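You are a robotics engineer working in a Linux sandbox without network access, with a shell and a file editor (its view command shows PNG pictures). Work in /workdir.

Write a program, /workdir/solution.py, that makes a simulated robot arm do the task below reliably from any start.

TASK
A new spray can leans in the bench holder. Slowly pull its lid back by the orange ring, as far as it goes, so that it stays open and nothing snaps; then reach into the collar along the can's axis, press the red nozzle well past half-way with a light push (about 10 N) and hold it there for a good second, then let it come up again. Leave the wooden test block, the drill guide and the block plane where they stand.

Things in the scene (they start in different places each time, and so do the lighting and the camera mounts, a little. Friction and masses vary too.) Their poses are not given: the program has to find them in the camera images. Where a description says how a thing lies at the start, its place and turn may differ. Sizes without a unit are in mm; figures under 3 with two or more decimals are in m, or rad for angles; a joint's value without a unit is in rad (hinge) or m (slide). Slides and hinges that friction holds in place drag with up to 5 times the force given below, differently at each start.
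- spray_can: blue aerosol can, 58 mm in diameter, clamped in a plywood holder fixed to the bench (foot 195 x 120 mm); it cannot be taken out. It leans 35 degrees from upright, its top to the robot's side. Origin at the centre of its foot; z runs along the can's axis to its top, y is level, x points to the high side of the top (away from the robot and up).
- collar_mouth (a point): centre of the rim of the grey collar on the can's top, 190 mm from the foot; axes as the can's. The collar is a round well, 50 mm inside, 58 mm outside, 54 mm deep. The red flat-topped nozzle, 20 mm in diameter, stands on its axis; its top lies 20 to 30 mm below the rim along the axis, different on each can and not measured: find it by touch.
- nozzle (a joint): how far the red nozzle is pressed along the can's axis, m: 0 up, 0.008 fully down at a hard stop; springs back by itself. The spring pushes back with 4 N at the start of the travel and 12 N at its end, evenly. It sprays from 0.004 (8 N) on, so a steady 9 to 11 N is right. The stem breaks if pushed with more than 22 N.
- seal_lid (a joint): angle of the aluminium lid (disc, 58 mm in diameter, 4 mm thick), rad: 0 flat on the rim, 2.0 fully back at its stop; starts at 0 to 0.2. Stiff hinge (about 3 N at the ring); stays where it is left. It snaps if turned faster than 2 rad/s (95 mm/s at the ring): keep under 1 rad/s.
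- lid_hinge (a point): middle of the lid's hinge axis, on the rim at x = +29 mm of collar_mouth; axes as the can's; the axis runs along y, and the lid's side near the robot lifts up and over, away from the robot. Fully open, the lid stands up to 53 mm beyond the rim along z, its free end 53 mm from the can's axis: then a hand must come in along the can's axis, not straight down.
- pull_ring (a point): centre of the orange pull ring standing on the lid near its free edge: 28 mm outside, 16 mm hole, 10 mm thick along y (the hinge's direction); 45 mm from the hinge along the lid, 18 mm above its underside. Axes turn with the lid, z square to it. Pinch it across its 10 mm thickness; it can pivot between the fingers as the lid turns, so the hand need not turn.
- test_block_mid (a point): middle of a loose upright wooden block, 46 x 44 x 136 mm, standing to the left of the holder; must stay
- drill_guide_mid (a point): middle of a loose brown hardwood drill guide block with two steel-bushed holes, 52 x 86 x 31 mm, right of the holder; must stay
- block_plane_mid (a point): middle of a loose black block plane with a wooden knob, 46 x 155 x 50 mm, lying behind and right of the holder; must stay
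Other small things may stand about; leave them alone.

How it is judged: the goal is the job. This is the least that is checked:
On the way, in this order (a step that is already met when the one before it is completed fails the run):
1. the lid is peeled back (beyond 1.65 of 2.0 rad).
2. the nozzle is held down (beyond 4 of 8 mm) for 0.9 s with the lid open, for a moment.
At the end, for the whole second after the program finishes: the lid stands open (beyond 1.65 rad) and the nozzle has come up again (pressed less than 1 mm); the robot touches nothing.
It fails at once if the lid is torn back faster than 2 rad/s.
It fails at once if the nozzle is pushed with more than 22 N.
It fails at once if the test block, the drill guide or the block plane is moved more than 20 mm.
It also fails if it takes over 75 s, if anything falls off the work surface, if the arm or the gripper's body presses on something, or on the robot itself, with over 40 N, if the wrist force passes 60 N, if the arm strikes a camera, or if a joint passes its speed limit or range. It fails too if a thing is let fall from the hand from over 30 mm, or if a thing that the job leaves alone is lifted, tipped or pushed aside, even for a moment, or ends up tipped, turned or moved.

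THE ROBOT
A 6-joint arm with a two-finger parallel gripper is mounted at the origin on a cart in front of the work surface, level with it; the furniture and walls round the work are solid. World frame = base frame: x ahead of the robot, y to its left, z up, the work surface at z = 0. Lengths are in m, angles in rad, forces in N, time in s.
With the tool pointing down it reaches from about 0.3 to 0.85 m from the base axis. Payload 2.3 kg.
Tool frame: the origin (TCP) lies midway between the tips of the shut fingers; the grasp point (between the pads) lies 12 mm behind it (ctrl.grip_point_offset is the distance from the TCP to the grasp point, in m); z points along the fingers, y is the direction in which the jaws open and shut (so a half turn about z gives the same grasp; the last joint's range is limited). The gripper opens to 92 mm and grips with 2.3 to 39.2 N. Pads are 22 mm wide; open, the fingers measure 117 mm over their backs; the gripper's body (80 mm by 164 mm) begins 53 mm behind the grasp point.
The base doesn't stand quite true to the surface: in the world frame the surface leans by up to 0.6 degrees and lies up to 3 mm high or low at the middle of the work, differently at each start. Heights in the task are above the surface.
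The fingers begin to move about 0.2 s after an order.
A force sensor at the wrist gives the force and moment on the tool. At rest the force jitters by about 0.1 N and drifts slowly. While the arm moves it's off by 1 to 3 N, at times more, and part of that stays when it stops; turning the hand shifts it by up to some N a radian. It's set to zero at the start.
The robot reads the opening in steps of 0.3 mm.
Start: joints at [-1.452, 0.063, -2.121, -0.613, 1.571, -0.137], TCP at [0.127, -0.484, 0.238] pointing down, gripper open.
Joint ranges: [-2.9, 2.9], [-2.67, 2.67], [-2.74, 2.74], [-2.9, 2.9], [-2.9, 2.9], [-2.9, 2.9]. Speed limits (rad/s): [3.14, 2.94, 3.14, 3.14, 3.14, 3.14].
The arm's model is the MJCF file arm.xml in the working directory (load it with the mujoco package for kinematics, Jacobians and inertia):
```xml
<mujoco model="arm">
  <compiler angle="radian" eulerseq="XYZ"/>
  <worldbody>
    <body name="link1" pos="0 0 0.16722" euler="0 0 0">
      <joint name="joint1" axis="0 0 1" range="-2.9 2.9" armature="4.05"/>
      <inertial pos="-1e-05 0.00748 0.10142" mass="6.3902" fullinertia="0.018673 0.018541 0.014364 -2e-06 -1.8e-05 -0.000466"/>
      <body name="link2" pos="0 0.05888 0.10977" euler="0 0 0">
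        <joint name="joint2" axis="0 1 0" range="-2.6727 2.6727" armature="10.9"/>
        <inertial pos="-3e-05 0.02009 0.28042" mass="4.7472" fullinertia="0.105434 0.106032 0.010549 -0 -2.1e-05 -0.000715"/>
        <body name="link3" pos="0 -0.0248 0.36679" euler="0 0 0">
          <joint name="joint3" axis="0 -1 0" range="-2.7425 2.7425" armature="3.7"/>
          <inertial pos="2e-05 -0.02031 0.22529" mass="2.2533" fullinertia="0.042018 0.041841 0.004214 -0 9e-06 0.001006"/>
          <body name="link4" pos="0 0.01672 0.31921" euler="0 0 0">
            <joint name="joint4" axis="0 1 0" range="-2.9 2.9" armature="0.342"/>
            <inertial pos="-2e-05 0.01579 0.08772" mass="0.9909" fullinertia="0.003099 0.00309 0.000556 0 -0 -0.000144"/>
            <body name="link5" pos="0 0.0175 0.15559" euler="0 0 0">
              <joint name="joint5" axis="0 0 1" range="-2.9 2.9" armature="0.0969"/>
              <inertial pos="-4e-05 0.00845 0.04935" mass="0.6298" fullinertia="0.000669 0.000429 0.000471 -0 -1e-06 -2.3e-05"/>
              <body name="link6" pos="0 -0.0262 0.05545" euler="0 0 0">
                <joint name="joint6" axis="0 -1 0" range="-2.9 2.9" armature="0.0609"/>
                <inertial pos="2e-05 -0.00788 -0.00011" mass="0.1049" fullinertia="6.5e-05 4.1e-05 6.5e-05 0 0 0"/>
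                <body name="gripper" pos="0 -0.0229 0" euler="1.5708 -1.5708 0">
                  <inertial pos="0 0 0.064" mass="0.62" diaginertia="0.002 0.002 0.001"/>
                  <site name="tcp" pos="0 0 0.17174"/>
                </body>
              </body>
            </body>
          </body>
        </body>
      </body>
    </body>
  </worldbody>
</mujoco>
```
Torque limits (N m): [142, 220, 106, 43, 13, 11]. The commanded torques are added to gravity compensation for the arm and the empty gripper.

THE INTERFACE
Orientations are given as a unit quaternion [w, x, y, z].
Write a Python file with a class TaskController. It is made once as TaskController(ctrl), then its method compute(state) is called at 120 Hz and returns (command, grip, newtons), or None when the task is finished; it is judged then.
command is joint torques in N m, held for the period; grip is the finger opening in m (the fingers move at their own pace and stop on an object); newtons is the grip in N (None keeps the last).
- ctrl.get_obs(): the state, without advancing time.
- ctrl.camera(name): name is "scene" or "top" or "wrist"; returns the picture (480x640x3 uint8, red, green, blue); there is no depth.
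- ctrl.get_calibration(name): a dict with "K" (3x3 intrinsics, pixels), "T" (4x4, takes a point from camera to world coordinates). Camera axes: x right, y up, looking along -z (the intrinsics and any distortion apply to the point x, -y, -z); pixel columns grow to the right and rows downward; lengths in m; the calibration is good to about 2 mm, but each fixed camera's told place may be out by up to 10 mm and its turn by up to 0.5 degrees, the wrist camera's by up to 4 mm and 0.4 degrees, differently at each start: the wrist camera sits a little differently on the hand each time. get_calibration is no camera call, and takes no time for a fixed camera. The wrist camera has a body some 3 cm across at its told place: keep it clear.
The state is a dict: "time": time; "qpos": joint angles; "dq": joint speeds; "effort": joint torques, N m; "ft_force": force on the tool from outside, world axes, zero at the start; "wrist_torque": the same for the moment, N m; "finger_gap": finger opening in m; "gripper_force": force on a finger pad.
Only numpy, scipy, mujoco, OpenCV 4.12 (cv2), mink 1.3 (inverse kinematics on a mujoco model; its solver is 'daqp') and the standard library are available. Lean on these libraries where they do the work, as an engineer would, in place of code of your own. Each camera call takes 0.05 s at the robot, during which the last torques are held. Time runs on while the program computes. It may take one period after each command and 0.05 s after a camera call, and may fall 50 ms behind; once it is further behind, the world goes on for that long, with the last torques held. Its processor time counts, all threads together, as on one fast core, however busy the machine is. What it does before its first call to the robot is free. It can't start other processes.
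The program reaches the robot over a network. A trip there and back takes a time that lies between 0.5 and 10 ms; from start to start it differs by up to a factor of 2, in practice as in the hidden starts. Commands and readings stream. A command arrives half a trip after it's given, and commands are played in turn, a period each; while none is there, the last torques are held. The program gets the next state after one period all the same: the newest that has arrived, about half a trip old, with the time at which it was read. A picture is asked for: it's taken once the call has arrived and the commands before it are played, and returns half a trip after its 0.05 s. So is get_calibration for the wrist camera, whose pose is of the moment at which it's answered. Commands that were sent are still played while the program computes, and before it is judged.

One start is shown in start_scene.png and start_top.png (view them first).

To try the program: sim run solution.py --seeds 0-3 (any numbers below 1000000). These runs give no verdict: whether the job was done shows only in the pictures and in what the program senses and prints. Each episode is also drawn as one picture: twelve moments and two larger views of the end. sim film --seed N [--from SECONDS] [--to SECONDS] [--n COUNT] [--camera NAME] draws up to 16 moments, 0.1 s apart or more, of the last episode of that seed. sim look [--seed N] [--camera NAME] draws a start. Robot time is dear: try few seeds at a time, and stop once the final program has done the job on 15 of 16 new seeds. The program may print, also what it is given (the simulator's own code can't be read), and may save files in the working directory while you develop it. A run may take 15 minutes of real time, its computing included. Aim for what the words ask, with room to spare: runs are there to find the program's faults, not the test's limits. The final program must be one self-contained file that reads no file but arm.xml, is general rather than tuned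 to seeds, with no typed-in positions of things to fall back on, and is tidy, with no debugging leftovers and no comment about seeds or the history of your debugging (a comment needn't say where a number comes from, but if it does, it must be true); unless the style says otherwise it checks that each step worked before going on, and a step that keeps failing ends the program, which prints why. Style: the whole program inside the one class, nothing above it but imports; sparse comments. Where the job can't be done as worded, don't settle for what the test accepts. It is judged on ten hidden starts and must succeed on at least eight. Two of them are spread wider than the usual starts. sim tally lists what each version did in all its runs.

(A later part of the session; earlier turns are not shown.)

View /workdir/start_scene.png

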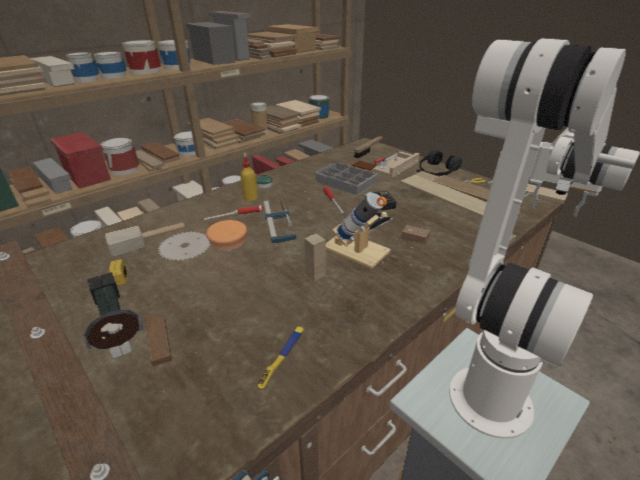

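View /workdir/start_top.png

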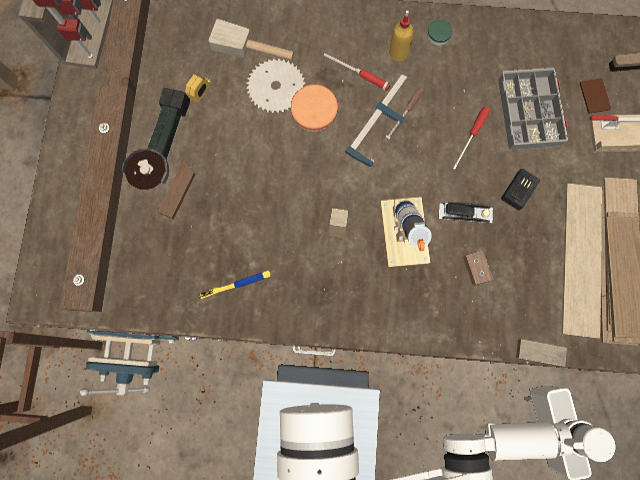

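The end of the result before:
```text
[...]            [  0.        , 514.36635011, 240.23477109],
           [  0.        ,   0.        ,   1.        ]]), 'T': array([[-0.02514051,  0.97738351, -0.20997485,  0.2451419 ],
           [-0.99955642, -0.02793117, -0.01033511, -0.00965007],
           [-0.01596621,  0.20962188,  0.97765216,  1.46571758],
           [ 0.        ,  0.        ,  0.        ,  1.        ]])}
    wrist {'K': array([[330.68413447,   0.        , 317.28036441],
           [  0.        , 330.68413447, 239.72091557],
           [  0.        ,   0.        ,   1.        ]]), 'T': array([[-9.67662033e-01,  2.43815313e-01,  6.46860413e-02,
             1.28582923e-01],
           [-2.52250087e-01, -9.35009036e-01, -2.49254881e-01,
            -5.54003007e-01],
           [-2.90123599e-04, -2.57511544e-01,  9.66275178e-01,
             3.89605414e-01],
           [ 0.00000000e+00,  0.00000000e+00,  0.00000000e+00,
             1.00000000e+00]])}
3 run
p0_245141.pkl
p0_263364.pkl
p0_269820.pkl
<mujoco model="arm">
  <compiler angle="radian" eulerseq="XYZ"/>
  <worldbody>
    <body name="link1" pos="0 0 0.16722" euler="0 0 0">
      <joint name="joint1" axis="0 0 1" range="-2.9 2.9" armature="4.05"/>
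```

```bash
cd /workdir; cat > a0.py <<'E'
import numpy as np, pickle, glob, mujoco, cv2
np.set_printoptions(precision=4,suppress=True)
m=mujoco.MjModel.from_xml_path('arm.xml'); d=mujoco.MjData(m)
def fk(q):
    d.qpos[:]=q; mujoco.mj_kinematics(m,d); T=np.eye(4); T[:3,3]=d.site_xpos[0]; T[:3,:3]=d.site_xmat[0].reshape(3,3); return T
cr=[]
for f in sorted(glob.glob('d/p0*')):
    D=pickle.load(open(f,'rb')); T=fk(D['o']['qpos']); print(T); print(np.linalg.inv(T)@D['wrist'][1]['T'])
    im,c=D['top']; h=cv2.cvtColor(im,cv2.COLOR_RGB2HSV)
    mk=cv2.inRange(h,(5,130,120),(18,255,255)); n,l,st,ce=cv2.connectedComponentsWithStats(mk)
    for i in range(1,n):
        if st[i,4]>12:
            r=c['T'][:3,:3]@(np.linalg.inv(c['K'])@[*ce[i],1]*[1,-1,-1]); p=c['T'][:3,3]+r*(0.19-c['T'][2,3])/r[2]
            print(st[i],p,np.median(h[l==i],0))
            if st[i,4]<150 and .3<p[0]<.6 and abs(p[1])<.35:
                u,v=ce[i].astype(int); cr.append(cv2.resize(im[v-70:v+40,u-55:u+55],None,fx=4,fy=4,interpolation=cv2.INTER_CUBIC))
cv2.imwrite('d/x.png',np.hstack(cr)[:,:,::-1])
print(d.xpos)
E
python3 a0.py
```

View /workdir/d/x.png

```text
[[ 0.253  -0.9675 -0.0002  0.1265]
 [-0.9675 -0.253   0.0021 -0.4832]
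 [-0.0021 -0.0003 -1.      0.2377]
 [ 0.      0.      0.      1.    ]]
[[-0.0008  0.9668  0.2555  0.0687]
 [ 1.      0.0008  0.0002  0.0158]
 [-0.      0.2555 -0.9668 -0.1521]
 [ 0.      0.      0.      1.    ]]
[ 273   89   46   44 1498] [0.879  0.0771 0.19  ] [ 12. 134. 243.]
[357 254   6  12  45] [ 0.4673 -0.0778  0.19  ] [ 12. 170. 245.]
[256 358   6   8  24] [0.2239 0.176  0.19  ] [ 13.  155.5 152. ]
[[ 0.253  -0.9675 -0.0002  0.1265]
 [-0.9675 -0.253   0.0021 -0.4832]
 [-0.0021 -0.0003 -1.      0.2377]
 [ 0.      0.      0.      1.    ]]
[[-0.0008  0.9668  0.2555  0.0687]
 [ 1.      0.0008  0.0002  0.0158]
 [-0.      0.2555 -0.9668 -0.1521]
 [ 0.      0.      0.      1.    ]]
[280  92  47  45 354] [0.8683 0.0723 0.19  ] [ 11. 139. 228.]
[302 123   5   5  15] [0.8437 0.072  0.19  ] [ 14. 132. 251.]
[391 221   9  11  47] [ 0.5703 -0.1579  0.19  ] [ 12. 173. 243.]
[255 363   6   9  26] [0.229  0.1811 0.19  ] [ 13. 152. 143.]
[[ 0.253  -0.9675 -0.0002  0.1265]
 [-0.9675 -0.253   0.0021 -0.4832]
 [-0.0021 -0.0003 -1.      0.2377]
 [ 0.      0.      0.      1.    ]]
[[-0.0008  0.9668  0.2555  0.0687]
 [ 1.      0.0008  0.0002  0.0158]
 [-0.      0.2555 -0.9668 -0.1521]
 [ 0.      0.      0.      1.    ]]
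[ 269   81   47   45 1665] [0.8596 0.0876 0.19  ] [ 12. 136. 239.]
[250 240   7  12  53] [0.4875 0.1851 0.19  ] [ 11. 178. 237.]
[250 353   5   9  29] [0.2198 0.1865 0.19  ] [ 13. 155. 140.]
[[ 0.      0.      0.    ]
 [ 0.      0.      0.1672]
 [ 0.0585  0.007   0.277 ]
 [ 0.0366 -0.0192  0.643 ]
 [ 0.0841 -0.2762  0.4589]
 [ 0.1199 -0.4286  0.4586]
 [ 0.1265 -0.4836  0.4323]
 [ 0.1265 -0.4836  0.4094]]
```

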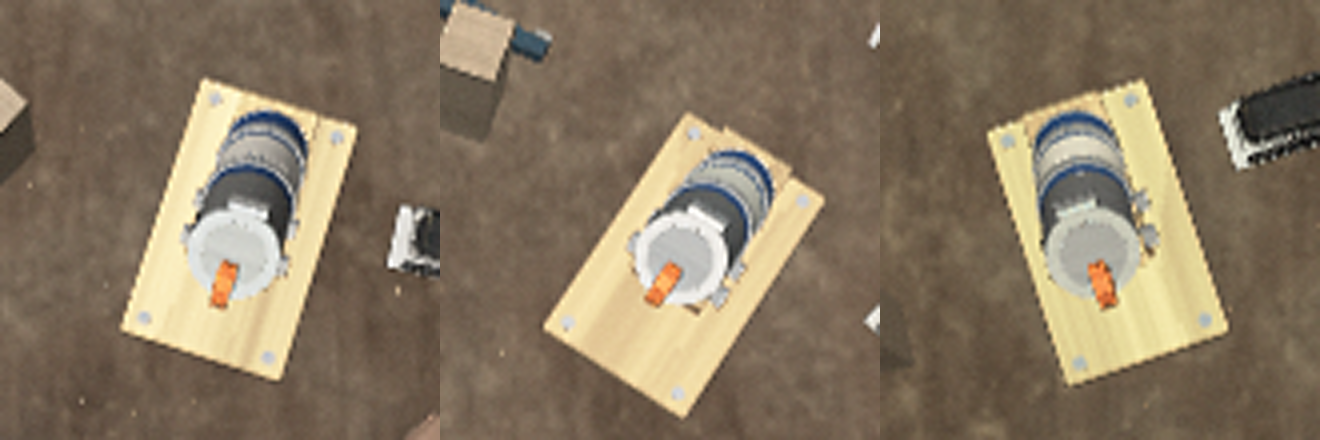

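```bash
cd /workdir; for s in $(seq 4 27); do sim look --seed $s --camera top; done >/dev/null; python3 -c "
import cv2,numpy as np
ims=[cv2.imread('pics/look_%d.png'%i)[130:350,150:510] for i in range(5,29)]
cv2.imwrite('d/x.png',np.vstack([np.hstack(ims[i:i+4]) for i in range(0,24,4)]))"
cat > a1.py <<'E'
import numpy as np, mujoco, mink,time
from scipy.spatial.transform import Rotation as R
np.set_printoptions(precision=2,suppress=True)
m=mujoco.MjModel.from_xml_path('arm.xml'); c=mink.Configuration(m); t=mink.FrameTask('tcp','site',1,1)
def ik(p,r):
    c.update(np.array([0,0.06,-2.1,-.6,1.57,0])); t.set_target(mink.SE3.from_rotation_and_translation(mink.SO3.from_matrix(r),p))
    t0=time.time()
    for i in range(40): c.integrate_inplace(mink.solve_ik(c,[t],1,'daqp',1e-3,limits=[]),.5)
    return c.q,(time.time()-t0)/40
for x,y in [(.44,0),(.48,0),(.48,.2),(.48,-.2),(.62,.25)]:
  for yaw in [-35,0,35]:
    r=R.from_euler('ZY',[yaw,-35],degrees=True).as_matrix()@np.diag([1,-1,-1])
    print(x,y,yaw,*ik(np.array([x,y,.18])-.05*r[:,2],r),c.data.xpos[4])
E
python3 a1.py
```

View /workdir/d/x.png

```text
0.44 0 -35 [ 0.07  0.36 -2.77 -2.06  1.2   0.58] 9.673833847045898e-05 [0.13 0.06 0.3 ]
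0.44 0 0 [-0.24  0.55 -2.88 -2.46  1.71 -0.2 ] 7.602572441101074e-05 [0.11 0.02 0.28]
0.44 0 35 [-0.49  0.06 -2.78 -1.58  2.11 -1.01] 7.350444793701172e-05 [ 0.13 -0.01  0.34]
0.48 0 -35 [ 0.06  0.38 -2.65 -1.96  1.21  0.58] 6.597638130187989e-05 [0.17 0.06 0.3 ]
0.48 0 0 [-0.21  0.49 -2.74 -2.26  1.69 -0.17] 7.289648056030273e-05 [0.15 0.02 0.28]
0.48 0 35 [-0.44  0.18 -2.67 -1.62  2.09 -0.96] 6.9427490234375e-05 [ 0.16 -0.02  0.33]
0.48 0.2 -35 [ 0.54  0.29 -2.39 -1.38  1.02  1.07] 7.037520408630371e-05 [0.19 0.17 0.34]
0.48 0.2 0 [ 0.37  0.47 -2.57 -2.05  1.36  0.31] 7.132291793823242e-05 [0.17 0.12 0.29]
0.48 0.2 35 [ 0.12  0.44 -2.62 -2.04  1.85 -0.41] 6.861090660095214e-05 [0.18 0.07 0.29]
0.48 -0.2 -35 [-0.49  0.49 -2.6  -2.13  1.5   0.1 ] 7.198452949523926e-05 [ 0.19 -0.04  0.28]
0.48 -0.2 0 [-0.73  0.37 -2.6  -1.88  1.96 -0.63] 7.332563400268555e-05 [ 0.17 -0.09  0.3 ]
0.48 -0.2 35 [-0.84  0.14 -2.37 -1.02  2.18 -1.42] 6.892085075378418e-05 [ 0.2  -0.14  0.38]
0.62 0.25 -35 [ 0.49  0.56 -1.91 -1.21  1.03  1.01] 7.302165031433105e-05 [0.32 0.23 0.34]
0.62 0.25 0 [ 0.36  0.62 -2.09 -1.72  1.37  0.3 ] 7.585883140563965e-05 [0.31 0.17 0.29]
0.62 0.25 35 [ 0.18  0.6  -2.13 -1.72  1.81 -0.36] 7.443428039550781e-05 [0.32 0.11 0.29]
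```

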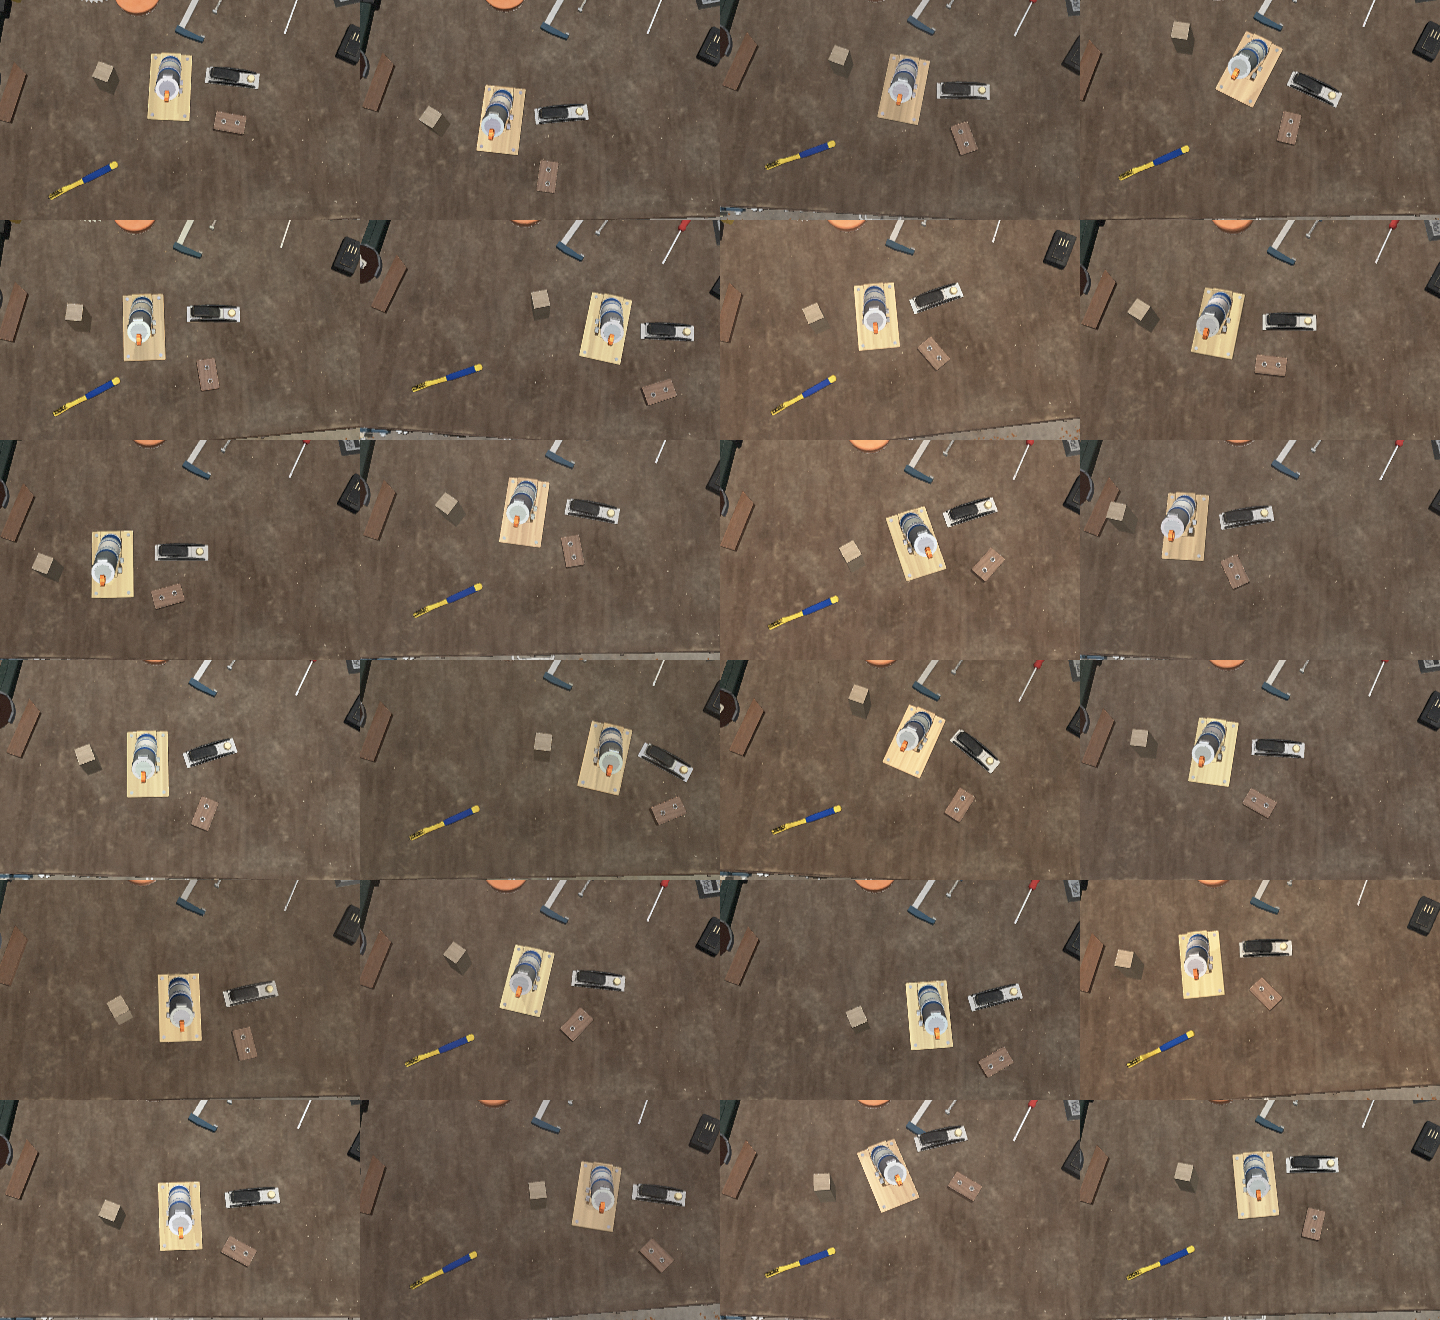

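```bash
cd /workdir; cat > probe1.py <<'E'
import cv2, mink, mujoco, pickle
import numpy as np
from scipy.spatial.transform import Rotation, Slerp
class TaskController:
    DT=1/120
    def __init__(self,ctrl):
        self.ctrl=ctrl
        self.model=mujoco.MjModel.from_xml_path('arm.xml'); self.data=mujoco.MjData(self.model)
        self.config=mink.Configuration(self.model); self.task=mink.FrameTask('tcp','site',1.,.3)
        self.state=ctrl.get_obs(); self.q_ref=np.array(self.state['qpos']); self.v_ref=np.zeros(6); self.integral=np.zeros(6)
        self.grip=.092; self.newtons=20; self.log=[]; self.views=[]
        self.steps=self.run()
    def compute(self,state):
        self.state=state
        return next(self.steps,None)
    def fk(self,q):
        self.data.qpos[:]=q; mujoco.mj_kinematics(self.model,self.data)
        return self.data.site_xpos[0].copy(), self.data.site_xmat[0].reshape(3,3).copy()
    def ik(self,p,R,q,n=25):
        self.config.update(q); self.task.set_target(mink.SE3.from_rotation_and_translation(mink.SO3.from_matrix(R),p))
        for _ in range(n):
            v=mink.solve_ik(self.config,[self.task],1.,'daqp',1e-6,limits=[])
            self.config.integrate_inplace(v,min(1,.3/(abs(v).max()+1e-9)))
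            if abs(v).max()<1e-4: break
        return self.config.q
    def servo(self,q):
        v=(q-self.q_ref)/self.DT; a=(v-self.v_ref)/self.DT
        e=self.q_ref-self.v_ref*self.DT-self.state['qpos']; ev=self.v_ref-self.state['dq']
        self.q_ref,self.v_ref=q,v
        d=self.data; d.qpos[:]=self.state['qpos']; d.qvel[:]=v; self.model.opt.gravity[:]=0; mujoco.mj_forward(self.model,d)
        M=np.zeros((6,6))
        for i in range(6): mujoco.mj_mulM(self.model,d,M[i],np.eye(6)[i])
        w=20
        P=M@(w*w*e)+np.array([0,0,0,30,30,30])*e
        self.integral+=4*P*self.DT
        tau=M@(a+1.7*w*ev)+P+self.integral+d.qfrc_bias
        s=self.state; self.log.append(np.r_[s['time'],e+s['qpos'],s['qpos'],s['dq'],tau,tau-M@a-d.qfrc_bias,s['ft_force'],s['finger_gap']])
        return tau,self.grip,self.newtons
    def hold(self,t):
        for _ in range(int(t/self.DT)): yield self.servo(self.q_ref)
    def movej(self,q,speed=.8):
        q0=self.q_ref; n=int(max(.8,abs(q-q0).max()/speed+.4)/self.DT)
        for u in np.linspace(0,1,n)[1:]: yield self.servo(q0+(q-q0)*u**3*(10-15*u+6*u*u))
    def hand(self,yaw,tilt,spin=0,roll=0):
        return Rotation.from_euler('ZYXZ',[yaw,tilt,roll,spin]).as_matrix()@np.diag([1.,-1,-1])
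    def snap(self,n='wrist'):
        im=self.ctrl.camera(n); c=self.ctrl.get_calibration(n); self.views.append((n,im,c,self.ctrl.get_obs())); return im,c
    def run(self):
        im,c=self.snap('top'); h=cv2.cvtColor(im,cv2.COLOR_RGB2HSV)
        def bp(uv,z):
            r=(np.c_[uv,np.ones(len(uv))]@np.linalg.inv(c['K']).T*[1,-1,-1])@c['T'][:3,:3].T
            return c['T'][:3,3]+r*(z-c['T'][2,3])/r[:,2:]
        n,l,st,ce=cv2.connectedComponentsWithStats(cv2.inRange(h,(5,140,150),(16,255,255)))
        P=bp(ce,.19); ok=[i for i in range(1,n) if 15<st[i,4]<150 and .35<P[i,0]<.75 and abs(P[i,1])<.35]
        ring=P[ok[0]]
        B=bp(np.argwhere(cv2.inRange(h,(102,100,40),(125,255,255)))[:,::-1],.09); B=B[np.linalg.norm((B-ring)[:,:2],axis=1)<.15]
        dd=B.mean(0)-ring; yaw=np.arctan2(dd[1],dd[0]); print(ok,ring,yaw)
        for tilt,spin,roll,dist in [(0,0,0,.10),(0,1.2,.4,.07),(0,-1.2,-.4,.07),(-.35,0,0,.06)]:
            R=self.hand(yaw,tilt,spin,roll)
            q=self.ik(ring-dist*R[:,2],R,np.array([0,.2,-2.1,-.8,1.57,0])); print(q.round(2))
            yield from self.movej(q); yield from self.hold(.5); self.snap()
        self.grip=0; yield from self.hold(2); self.snap(); self.snap('scene'); self.snap('top')
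        pickle.dump((self.views,np.array(self.log),ring,yaw),open('d/p1_%d.pkl'%(ring[0]*1000),'wb'))
E
sim run probe1.py --seeds 0-2; ls d pics | grep -v look
```

```text
seed 0: stopped at 0.05 s: the program stopped with an error, or used up its computing time (0.05 s)
  peaks (forces smoothed over 0.04 s; joint_speed as a share of its limit): {'wrist_N': 0.01, 'joint_speed': 0.0}
  printed:
    Traceback (most recent call last):
      File "/workdir/probe1.py", line 15, in compute
        return next(self.steps,None)
      File "/workdir/probe1.py", line 59, in run
        R=self.hand(yaw,tilt,spin,roll)
      File "/workdir/probe1.py", line 45, in hand
        return Rotation.from_euler('ZYXZ',[yaw,tilt,roll,spin]).as_matrix()@np.diag([1.,-1,-1])
               ~~~~~~~~~~~~~~~~~~~^^^^^^^^^^^^^^^^^^^^^^^^^^^^^
      File "scipy/spatial/transform/_rotation.pyx", line 1413, in scipy.spatial.transform._rotation.Rotation.from_euler
    ValueError: Expected axis specification to be a non-empty string of upto 3 characters, got ZYXZ
    [16] [ 0.57032349 -0.15805624  0.19      ] -0.6200456379067489
seed 1: stopped at 0.05 s: the program stopped with an error, or used up its computing time (0.05 s)
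  peaks (forces smoothed over 0.04 s; joint_speed as a share of its limit): {'wrist_N': 0.01, 'joint_speed': 0.0}
  printed:
    Traceback (most recent call last):
      File "/workdir/probe1.py", line 15, in compute
        return next(self.steps,None)
      File "/workdir/probe1.py", line 59, in run
        R=self.hand(yaw,tilt,spin,roll)
      File "/workdir/probe1.py", line 45, in hand
        return Rotation.from_euler('ZYXZ',[yaw,tilt,roll,spin]).as_matrix()@np.diag([1.,-1,-1])
               ~~~~~~~~~~~~~~~~~~~^^^^^^^^^^^^^^^^^^^^^^^^^^^^^
      File "scipy/spatial/transform/_rotation.pyx", line 1413, in scipy.spatial.transform._rotation.Rotation.from_euler
    ValueError: Expected axis specification to be a non-empty string of upto 3 characters, got ZYXZ
    [21] [0.48741152 0.18549835 0.19      ] 0.2857266830363418
seed 2: stopped at 0.05 s: the program stopped with an error, or used up its computing time (0.05 s)
  peaks (forces smoothed over 0.04 s; joint_speed as a share of its limit): {'wrist_N': 0.0, 'joint_speed': 0.0}
  printed:
    Traceback (most recent call last):
      File "/workdir/probe1.py", line 15, in compute
        return next(self.steps,None)
      File "/workdir/probe1.py", line 59, in run
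        R=self.hand(yaw,tilt,spin,roll)
      File "/workdir/probe1.py", line 45, in hand
        return Rotation.from_euler('ZYXZ',[yaw,tilt,roll,spin]).as_matrix()@np.diag([1.,-1,-1])
               ~~~~~~~~~~~~~~~~~~~^^^^^^^^^^^^^^^^^^^^^^^^^^^^^
      File "scipy/spatial/transform/_rotation.pyx", line 1413, in scipy.spatial.transform._rotation.Rotation.from_euler
    ValueError: Expected axis specification to be a non-empty string of upto 3 characters, got ZYXZ
    [13] [ 0.46727384 -0.07782881  0.19      ] -0.32567136979427513
3 run
d:
p0_245141.pkl
p0_263364.pkl
p0_269820.pkl
x.png

pics:
```

```bash
cd /workdir; sed -i "s/Rotation.from_euler('ZYXZ',\[yaw,tilt,roll,spin\])/(Rotation.from_euler('ZYX',[yaw,tilt,roll])*Rotation.from_euler('z',spin))/; s/(0,1.2,.4,.07),(0,-1.2,-.4,.07)/(0,1.2,-.4,.08),(0,-1.2,.4,.08)/" probe1.py; sim run probe1.py --seeds 0-1; ls d pics | grep -v look
```

```text
seed 0: ran (13.55 s)
  peaks (forces smoothed over 0.04 s; joint_speed as a share of its limit): {'wrist_N': 0.86, 'joint_speed': 0.41}
  printed:
    [16] [ 0.57032349 -0.15805624  0.19      ] -0.6200456379067489
    [-0.39  0.23 -1.74 -0.4   1.57  0.23]
    [-0.2   0.37 -1.57 -0.2   1.21 -0.75]
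    [-0.59  0.21 -1.92 -0.58  1.97  1.23]
    [-0.34  0.27 -2.19 -1.22  1.48  0.26]
seed 1: ran (14.19 s)
  peaks (forces smoothed over 0.04 s; joint_speed as a share of its limit): {'wrist_N': 0.61, 'joint_speed': 0.41}
  printed:
    [21] [0.48741152 0.18549835 0.19      ] 0.2857266830363418
    [ 0.23  0.04 -1.96 -0.43  1.57 -0.05]
    [ 0.45  0.14 -1.95 -0.45  1.18 -1.02]
    [ 0.01  0.08 -1.98 -0.38  1.95  0.9 ]
    [ 0.22  0.1  -2.42 -1.3   1.59 -0.06]
seed 0 drawn, picture: /workdir/pics/film_8_0.png
seed 1 drawn, picture: /workdir/pics/film_8_1.png
2 run
d:
p0_245141.pkl
p0_263364.pkl
p0_269820.pkl
p1_487.pkl
p1_570.pkl
x.png

pics:
film_8_0.png
film_8_1.png
```

```bash
cd /workdir; cat > a2.py <<'E'
import numpy as np,pickle,cv2
np.set_printoptions(precision=2,suppress=True,linewidth=200)
V,L,ring,yaw=pickle.load(open('d/p1_487.pkl','rb'))
I=[v[1] for v in V[1:7]]
cv2.imwrite('d/x.png',np.vstack([np.hstack(I[:3]),np.hstack(I[3:])])[:,:,::-1])
for r in L[::30]: print('%.2f'%r[0],(r[1:7]-r[7:13])*1e3,r[13:19],r[25:31],r[31:34],'%.4f'%r[34])
E
python3 a2.py; python3 -c "import matplotlib"
```

View /workdir/d/x.png

View /workdir/pics/film_8_1.png

```text
0.00 [0. 0. 0. 0. 0. 0.] [-0.  0. -0. -0.  0.  0.] [ 0.06 -0.21  0.29 -0.01 -0.01 -0.  ] [0. 0. 0.] 0.0918
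0.30 [ 0.73 -0.17  0.89  1.44  0.02  0.66] [ 0.16  0.    0.01 -0.   -0.   -0.  ] [ 2.82 -2.07  2.41  0.5   0.02  0.06] [-0.55  0.06  0.12] 0.0918
0.55 [ 0.36 -0.26  0.43  2.71  0.02  1.36] [ 0.51 -0.01  0.05  0.07  0.    0.03] [ 4.07 -2.45  1.92  0.91  0.03  0.15] [-0.03  1.37  0.97] 0.0918
0.80 [ 0.5  -0.05  0.08  0.64  0.02  0.43] [ 0.89 -0.01  0.09  0.1   0.    0.05] [ 4.66 -3.07  2.13  0.9   0.04  0.16] [-0.56 -1.08  0.23] 0.0918
1.05 [ 0.55 -0.03  0.12  0.21  0.01  0.14] [ 1.16 -0.02  0.12  0.13  0.    0.06] [ 5.41 -2.33  2.08  0.92  0.04  0.16] [-1.25 -0.49  1.58] 0.0918
1.30 [ 0.55 -0.01  0.07  0.13 -0.    0.12] [ 1.27 -0.02  0.12  0.14 -0.    0.06] [ 6.08 -2.82  2.21  0.94  0.05  0.16] [0.05 0.21 2.15] 0.0918
1.55 [ 0.23  0.    0.05  0.02 -0.02  0.02] [ 1.17 -0.02  0.11  0.13  0.    0.06] [ 5.7  -2.5   2.25  0.94  0.04  0.16] [0.61 1.95 0.26] 0.0918
1.80 [-0.   -0.01 -0.05 -0.02 -0.03 -0.04] [ 0.9  -0.01  0.09  0.09  0.    0.05] [ 4.87 -2.38  2.15  0.99  0.03  0.15] [-0.52  2.72  1.8 ] 0.0918
2.05 [-0.31 -0.02 -0.05 -0.1  -0.03 -0.01] [ 0.52 -0.01  0.05  0.06 -0.    0.03] [ 3.87 -2.71  1.98  0.88  0.03  0.16] [0.11 2.05 0.39] 0.0918
2.30 [-0.53 -0.02 -0.07 -0.13 -0.03 -0.02] [ 0.17 -0.    0.02  0.02 -0.    0.01] [ 2.7  -2.2   1.58  0.93  0.02  0.15] [0.93 1.95 0.11] 0.0918
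2.55 [-0.7   0.02 -0.04 -0.08 -0.01 -0.02] [ 0. -0.  0.  0. -0.  0.] [ 2.05 -1.82  1.91  0.87  0.01  0.15] [ 0.08  1.28 -0.12] 0.0918
2.80 [-0.7   0.05 -0.05 -0.07 -0.01 -0.02] [-0. -0.  0.  0.  0. -0.] [ 1.01 -2.16  1.82  0.87 -0.    0.16] [ 0.12  1.26 -0.06] 0.0918
3.11 [-0.7   0.05 -0.05 -0.07 -0.01 -0.02] [-0. -0.  0.  0. -0. -0.] [-0.5  -1.77  1.68  0.87 -0.01  0.16] [ 0.11  1.34 -0.21] 0.0918
3.36 [ 0.84  0.75  0.08 -0.65 -1.99 -3.58] [ 0.07  0.03  0.    0.   -0.14 -0.34] [ 3.11  3.25  1.96  0.66 -0.2  -0.17] [-0.53  1.21 -0.09] 0.0918
3.61 [ 0.34  0.23 -0.09 -3.56 -0.74 -1.56] [ 0.2   0.09  0.01 -0.   -0.34 -0.84] [ 2.6   2.94  2.33 -0.42 -0.24 -0.24] [ 0.19  1.43 -0.94] 0.0918
3.86 [ 0.25  0.12 -0.1  -3.87 -0.45 -0.88] [ 0.26  0.12  0.01 -0.04 -0.46 -1.12] [ 2.85  2.03  2.16 -0.93 -0.25 -0.26] [-0.49  1.75 -0.69] 0.0918
4.11 [ 0.18  0.08 -0.03 -0.79 -0.18 -0.38] [ 0.23  0.1   0.01 -0.02 -0.4  -0.98] [ 2.5   3.32  2.16 -0.89 -0.25 -0.25] [ 0.1   1.88 -0.34] 0.0918
4.36 [ 0.03  0.06 -0.02 -0.16  0.1   0.21] [ 0.12  0.05  0.   -0.01 -0.21 -0.51] [ 3.09  3.17  1.93 -0.86 -0.22 -0.21] [0.05 1.66 0.41] 0.0918
4.61 [-0.21 -0.01 -0.   -0.03  0.29  0.64] [ 0.01  0.   -0.   -0.   -0.02 -0.05] [ 2.18  3.73  2.18 -0.88 -0.2  -0.16] [-0.66  1.74 -0.27] 0.0918
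4.86 [-0.25 -0.11 -0.05  0.03  0.37  0.71] [-0.  0.  0.  0. -0.  0.] [ 2.16  1.83  1.69 -0.88 -0.17 -0.13] [-0.81  1.74 -0.24] 0.0918
5.11 [-0.24 -0.1  -0.05  0.03  0.37  0.71] [-0. -0. -0. -0.  0.  0.] [ 1.59  2.54  1.95 -0.86 -0.16 -0.09] [-0.66  1.48 -0.15] 0.0918
5.42 [-0.99 -0.2  -0.1   0.14  1.68  3.63] [ 0.    0.   -0.    0.   -0.    0.03] [-3.06 -1.27  1.77 -0.85  0.05  0.21] [-0.68  1.67 -0.39] 0.0918
5.67 [-1.01 -0.65 -0.86  1.75  2.12  1.5 ] [-0.08 -0.01 -0.    0.    0.14  0.32] [-3.09 -2.8  -1.27 -0.15  0.19  0.19] [-0.75  1.49 -0.43] 0.0918
5.92 [-0.25 -0.25 -0.74  5.24  0.58  0.78] [-0.16 -0.02 -0.02  0.03  0.27  0.67] [-2.86 -3.23 -1.86  1.04  0.23  0.22] [-1.19  2.21 -0.75] 0.0918
6.17 [-0.1  -0.08 -0.14  1.43  0.34  0.6 ] [-0.23 -0.03 -0.02  0.04  0.4   0.99] [-2.88 -2.9  -1.91  0.88  0.24  0.25] [ 0.05  1.5  -0.14] 0.0918
6.42 [-0.1  -0.05 -0.05  0.29  0.25  0.44] [-0.28 -0.04 -0.02  0.05  0.49  1.21] [-3.03 -2.29 -2.09  0.88  0.25  0.28] [0.12 2.19 0.47] 0.0918
6.67 [-0.12  0.03 -0.01  0.07  0.14  0.29] [-0.3  -0.04 -0.02  0.05  0.52  1.28] [-3.29 -2.22 -2.2   0.93  0.26  0.28] [-0.29  0.63  0.59] 0.0918
6.92 [-0.   -0.06  0.   -0.    0.05  0.08] [-0.28 -0.04 -0.02  0.04  0.48  1.19] [-3.26 -2.88 -2.27  0.9   0.25  0.27] [-0.84  1.56 -0.55] 0.0918
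7.17 [-0.03 -0.01 -0.   -0.   -0.03 -0.13] [-0.22 -0.03 -0.02  0.03  0.39  0.95] [-3.07 -2.21 -2.08  0.91  0.24  0.25] [-0.04  1.53 -0.42] 0.0918
7.42 [ 0.03  0.05  0.03  0.   -0.14 -0.32] [-0.15 -0.02 -0.01  0.02  0.25  0.62] [-2.76 -2.36 -1.91  0.9   0.22  0.22] [ 0.21  0.14 -0.43] 0.0918
7.67 [ 0.15  0.    0.02 -0.03 -0.22 -0.45] [-0.07 -0.01 -0.01  0.01  0.11  0.28] [-2.44 -3.41 -1.8   0.84  0.22  0.18] [ 0.25 -0.7  -0.33] 0.0918
7.92 [ 0.11  0.03  0.   -0.06 -0.21 -0.45] [-0.01 -0.   -0.    0.    0.01  0.04] [-2.83 -2.41 -1.77  0.88  0.2   0.16] [-0.01 -0.01 -0.29] 0.0918
8.17 [ 0.15  0.05 -0.01 -0.03 -0.19 -0.41] [-0. -0. -0.  0.  0.  0.] [-2.12 -1.12 -2.06  0.86  0.18  0.14] [ 0.41  0.17 -0.24] 0.0918
8.42 [ 0.16  0.05  0.04 -0.02 -0.19 -0.41] [ 0. -0.  0.  0. -0. -0.] [-1.99 -1.91 -2.08  0.88  0.18  0.12] [ 0.43  0.06 -0.09] 0.0918
8.72 [ 1.03  0.13 -0.04 -3.85 -1.73 -3.85] [ 0.01  0.   -0.04 -0.02 -0.   -0.05] [ 2.58 -1.46 -2.32 -1.03 -0.05 -0.23] [ 0.26 -0.03 -0.49] 0.0918
8.97 [ 1.09  0.76 -0.09 -4.62 -2.36 -1.88] [ 0.13  0.01 -0.27 -0.58 -0.23 -0.59] [ 2.64  2.79 -2.69 -1.09 -0.21 -0.21] [ 0.29 -0.41 -0.11] 0.0918
9.22 [ 0.35  0.21 -0.34 -2.01 -0.96 -1.12] [ 0.23  0.02 -0.47 -0.99 -0.39 -1.02] [ 2.87  2.12 -2.73 -1.34 -0.24 -0.26] [0.97 0.46 0.72] 0.0918
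9.47 [ 0.23  0.04 -0.34 -1.18 -0.43 -0.64] [ 0.25  0.02 -0.51 -1.07 -0.42 -1.1 ] [ 2.79  3.56 -2.8  -1.38 -0.25 -0.27] [-0.1   1.45 -0.25] 0.0918
9.72 [ 0.04  0.02 -0.18 -0.13 -0.02 -0.04] [ 0.17  0.01 -0.36 -0.75 -0.29 -0.77] [ 2.53  3.39 -2.77 -1.23 -0.24 -0.23] [0.23 0.83 0.43] 0.0918
9.97 [-0.09 -0.05  0.16  0.8   0.19  0.45] [ 0.06  0.   -0.12 -0.24 -0.09 -0.25] [ 2.41  2.46 -1.91 -1.01 -0.21 -0.18] [-0.34  1.17 -0.36] 0.0918
10.22 [-0.2  -0.02  0.45  1.29  0.34  0.7 ] [ 0. -0. -0.  0.  0. -0.] [ 2.19  2.61 -1.58 -0.86 -0.19 -0.14] [0.35 1.18 0.06] 0.0918
10.47 [-0.21 -0.04  0.44  1.3   0.35  0.7 ] [ 0.  0.  0. -0.  0. -0.] [ 1.84  1.9  -1.19 -0.59 -0.17 -0.11] [0.19 1.11 0.23] 0.0918
10.78 [-0.21 -0.05  0.45  1.3   0.35  0.7 ] [ 0.  0.  0.  0.  0. -0.] [ 1.38  2.11 -0.61 -0.4  -0.14 -0.07] [0.29 1.06 0.14] 0.0918
11.03 [-0.21 -0.05  0.45  1.3   0.35  0.7 ] [-0. -0. -0.  0. -0. -0.] [ 1.23  2.37  0.61 -0.15 -0.12 -0.03] [0.42 1.27 0.34] 0.0848
11.28 [-0.21 -0.05  0.45  1.3   0.35  0.7 ] [-0. -0. -0.  0. -0.  0.] [ 0.9   1.8   1.16  0.06 -0.09  0.01] [0.1  1.22 0.26] 0.0526
11.53 [-0.21 -0.05  0.45  1.3   0.35  0.7 ] [-0.  0.  0.  0. -0.  0.] [ 0.67  1.58  1.26  0.33 -0.07  0.04] [0.13 1.25 0.22] 0.0201
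11.78 [-0.21 -0.05  0.39  1.3   0.35  0.7 ] [ 0. -0.  0. -0. -0.  0.] [-0.37  1.8   1.88  0.59 -0.05  0.08] [0.31 1.26 0.27] 0.0003
12.03 [-0.21 -0.05  0.06  1.3   0.35  0.7 ] [ 0. -0. -0. -0.  0. -0.] [-0.64  1.33  2.03  0.83 -0.04  0.12] [0.33 0.89 0.25] 0.0003
12.28 [-0.21 -0.05  0.01  1.24  0.35  0.7 ] [-0.    0.   -0.    0.01 -0.   -0.  ] [-0.49  1.01  1.98  0.97  0.    0.16] [0.24 0.96 0.26] 0.0003
12.53 [-0.21 -0.05  0.01 -0.04  0.34  0.02] [ 0.  0. -0.  0.  0.  0.] [-1.09  0.35  2.14  0.85  0.02  0.15] [0.09 0.97 0.45] 0.0003
Traceback (most recent call last):
  File "<string>", line 1, in <module>
    import matplotlib
ModuleNotFoundError: No module named 'matplotlib'
```

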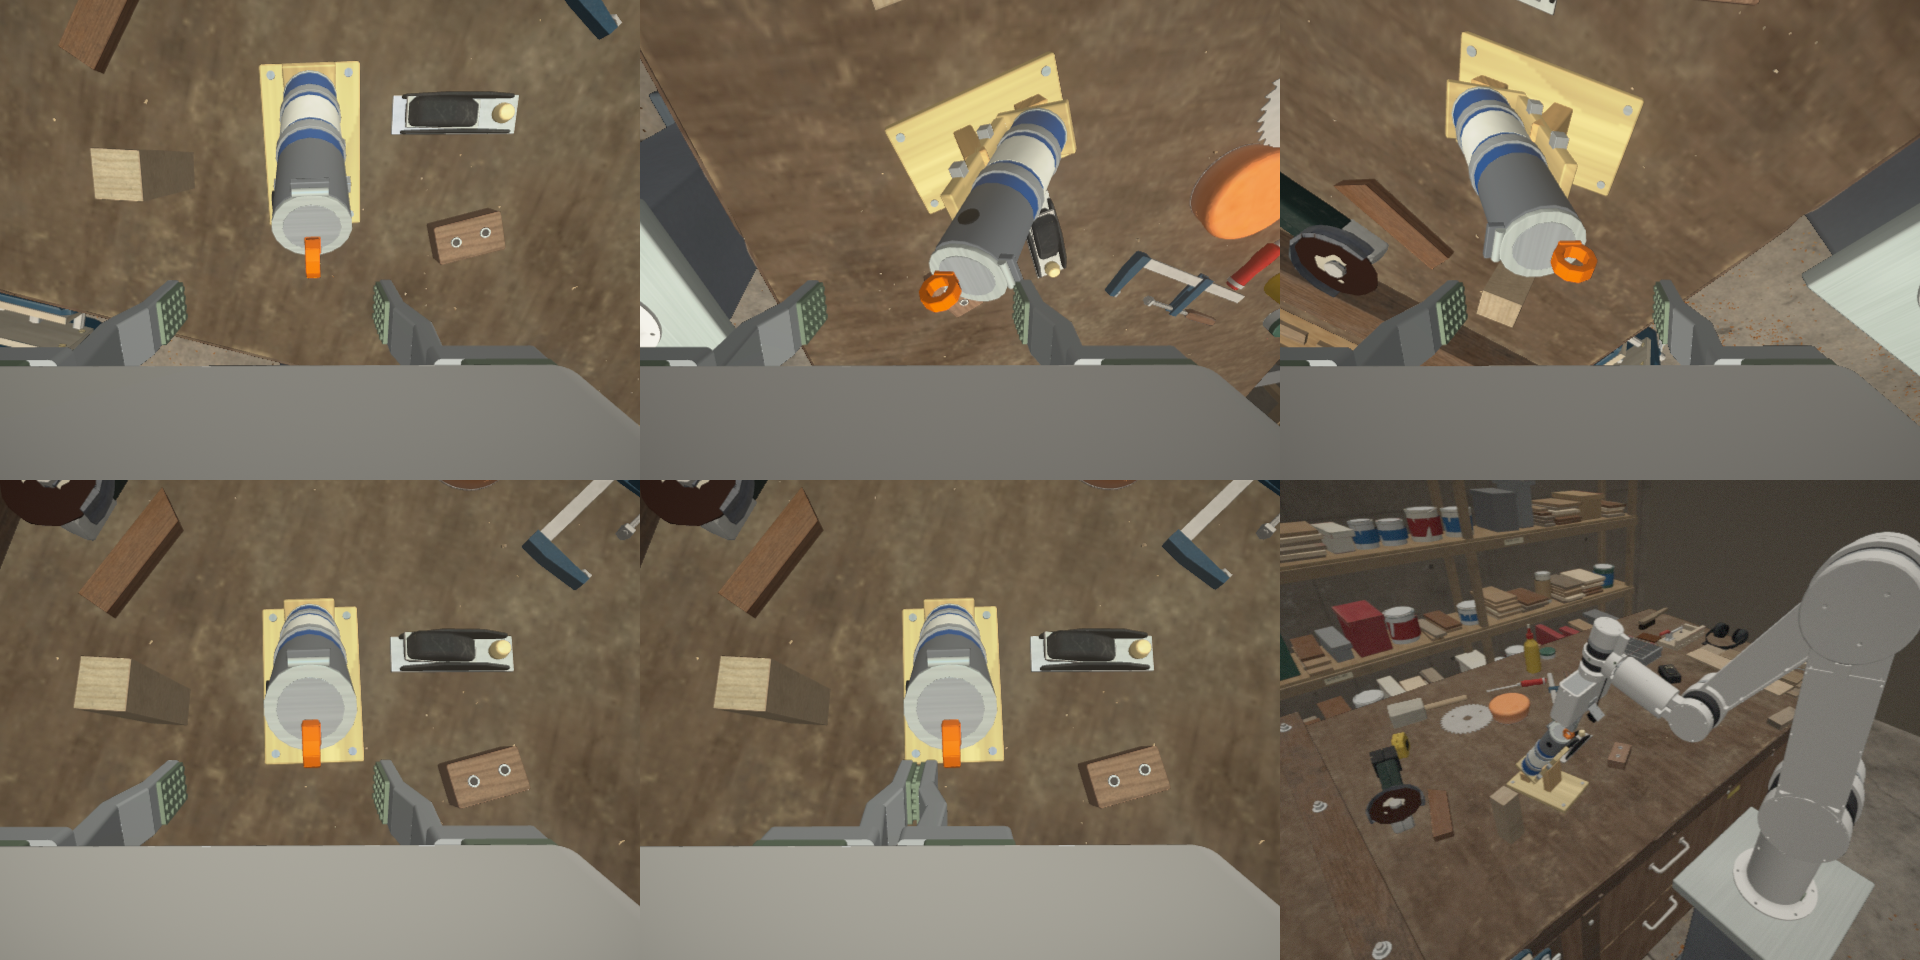

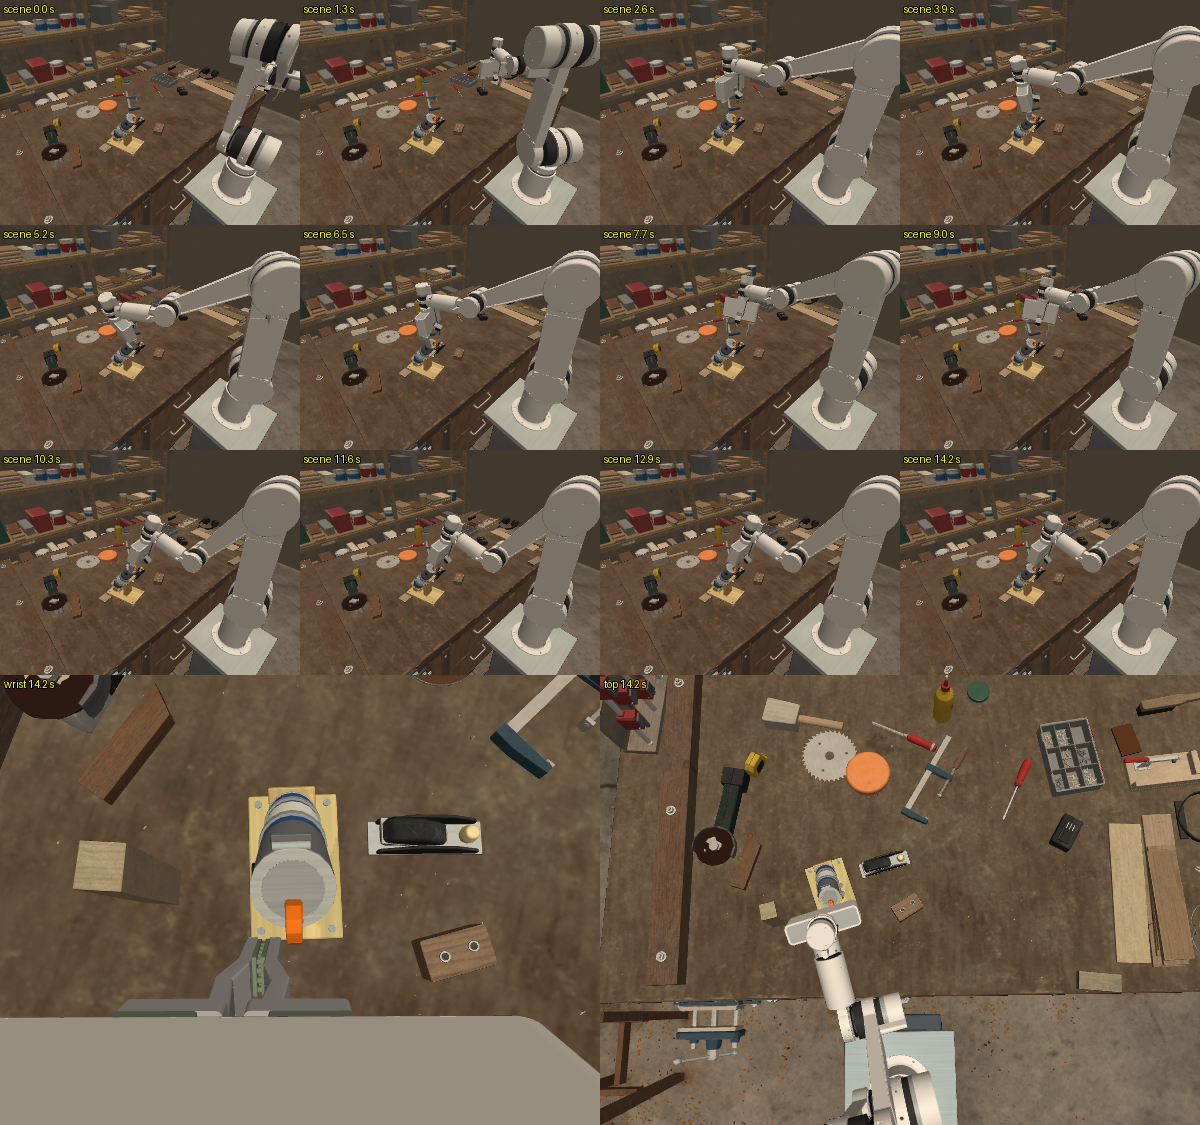

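```bash
cd /workdir; cat > a3.py <<'E'
import numpy as np,pickle,cv2
rows=[]
for f in ['487','570']:
    V,L,ring,yaw=pickle.load(open('d/p1_%s.pkl'%f,'rb'))
    rows.append(np.hstack([cv2.resize(V[i][1][y:y+230,x:x+200],None,fx=3,fy=3,interpolation=cv2.INTER_CUBIC) for i,x,y in [(2,250,90),(3,150,70),(5,200,130)]]))
cv2.imwrite('d/x.png',np.vstack(rows)[:,:,::-1])
E
python3 a3.py
```

View /workdir/d/x.png

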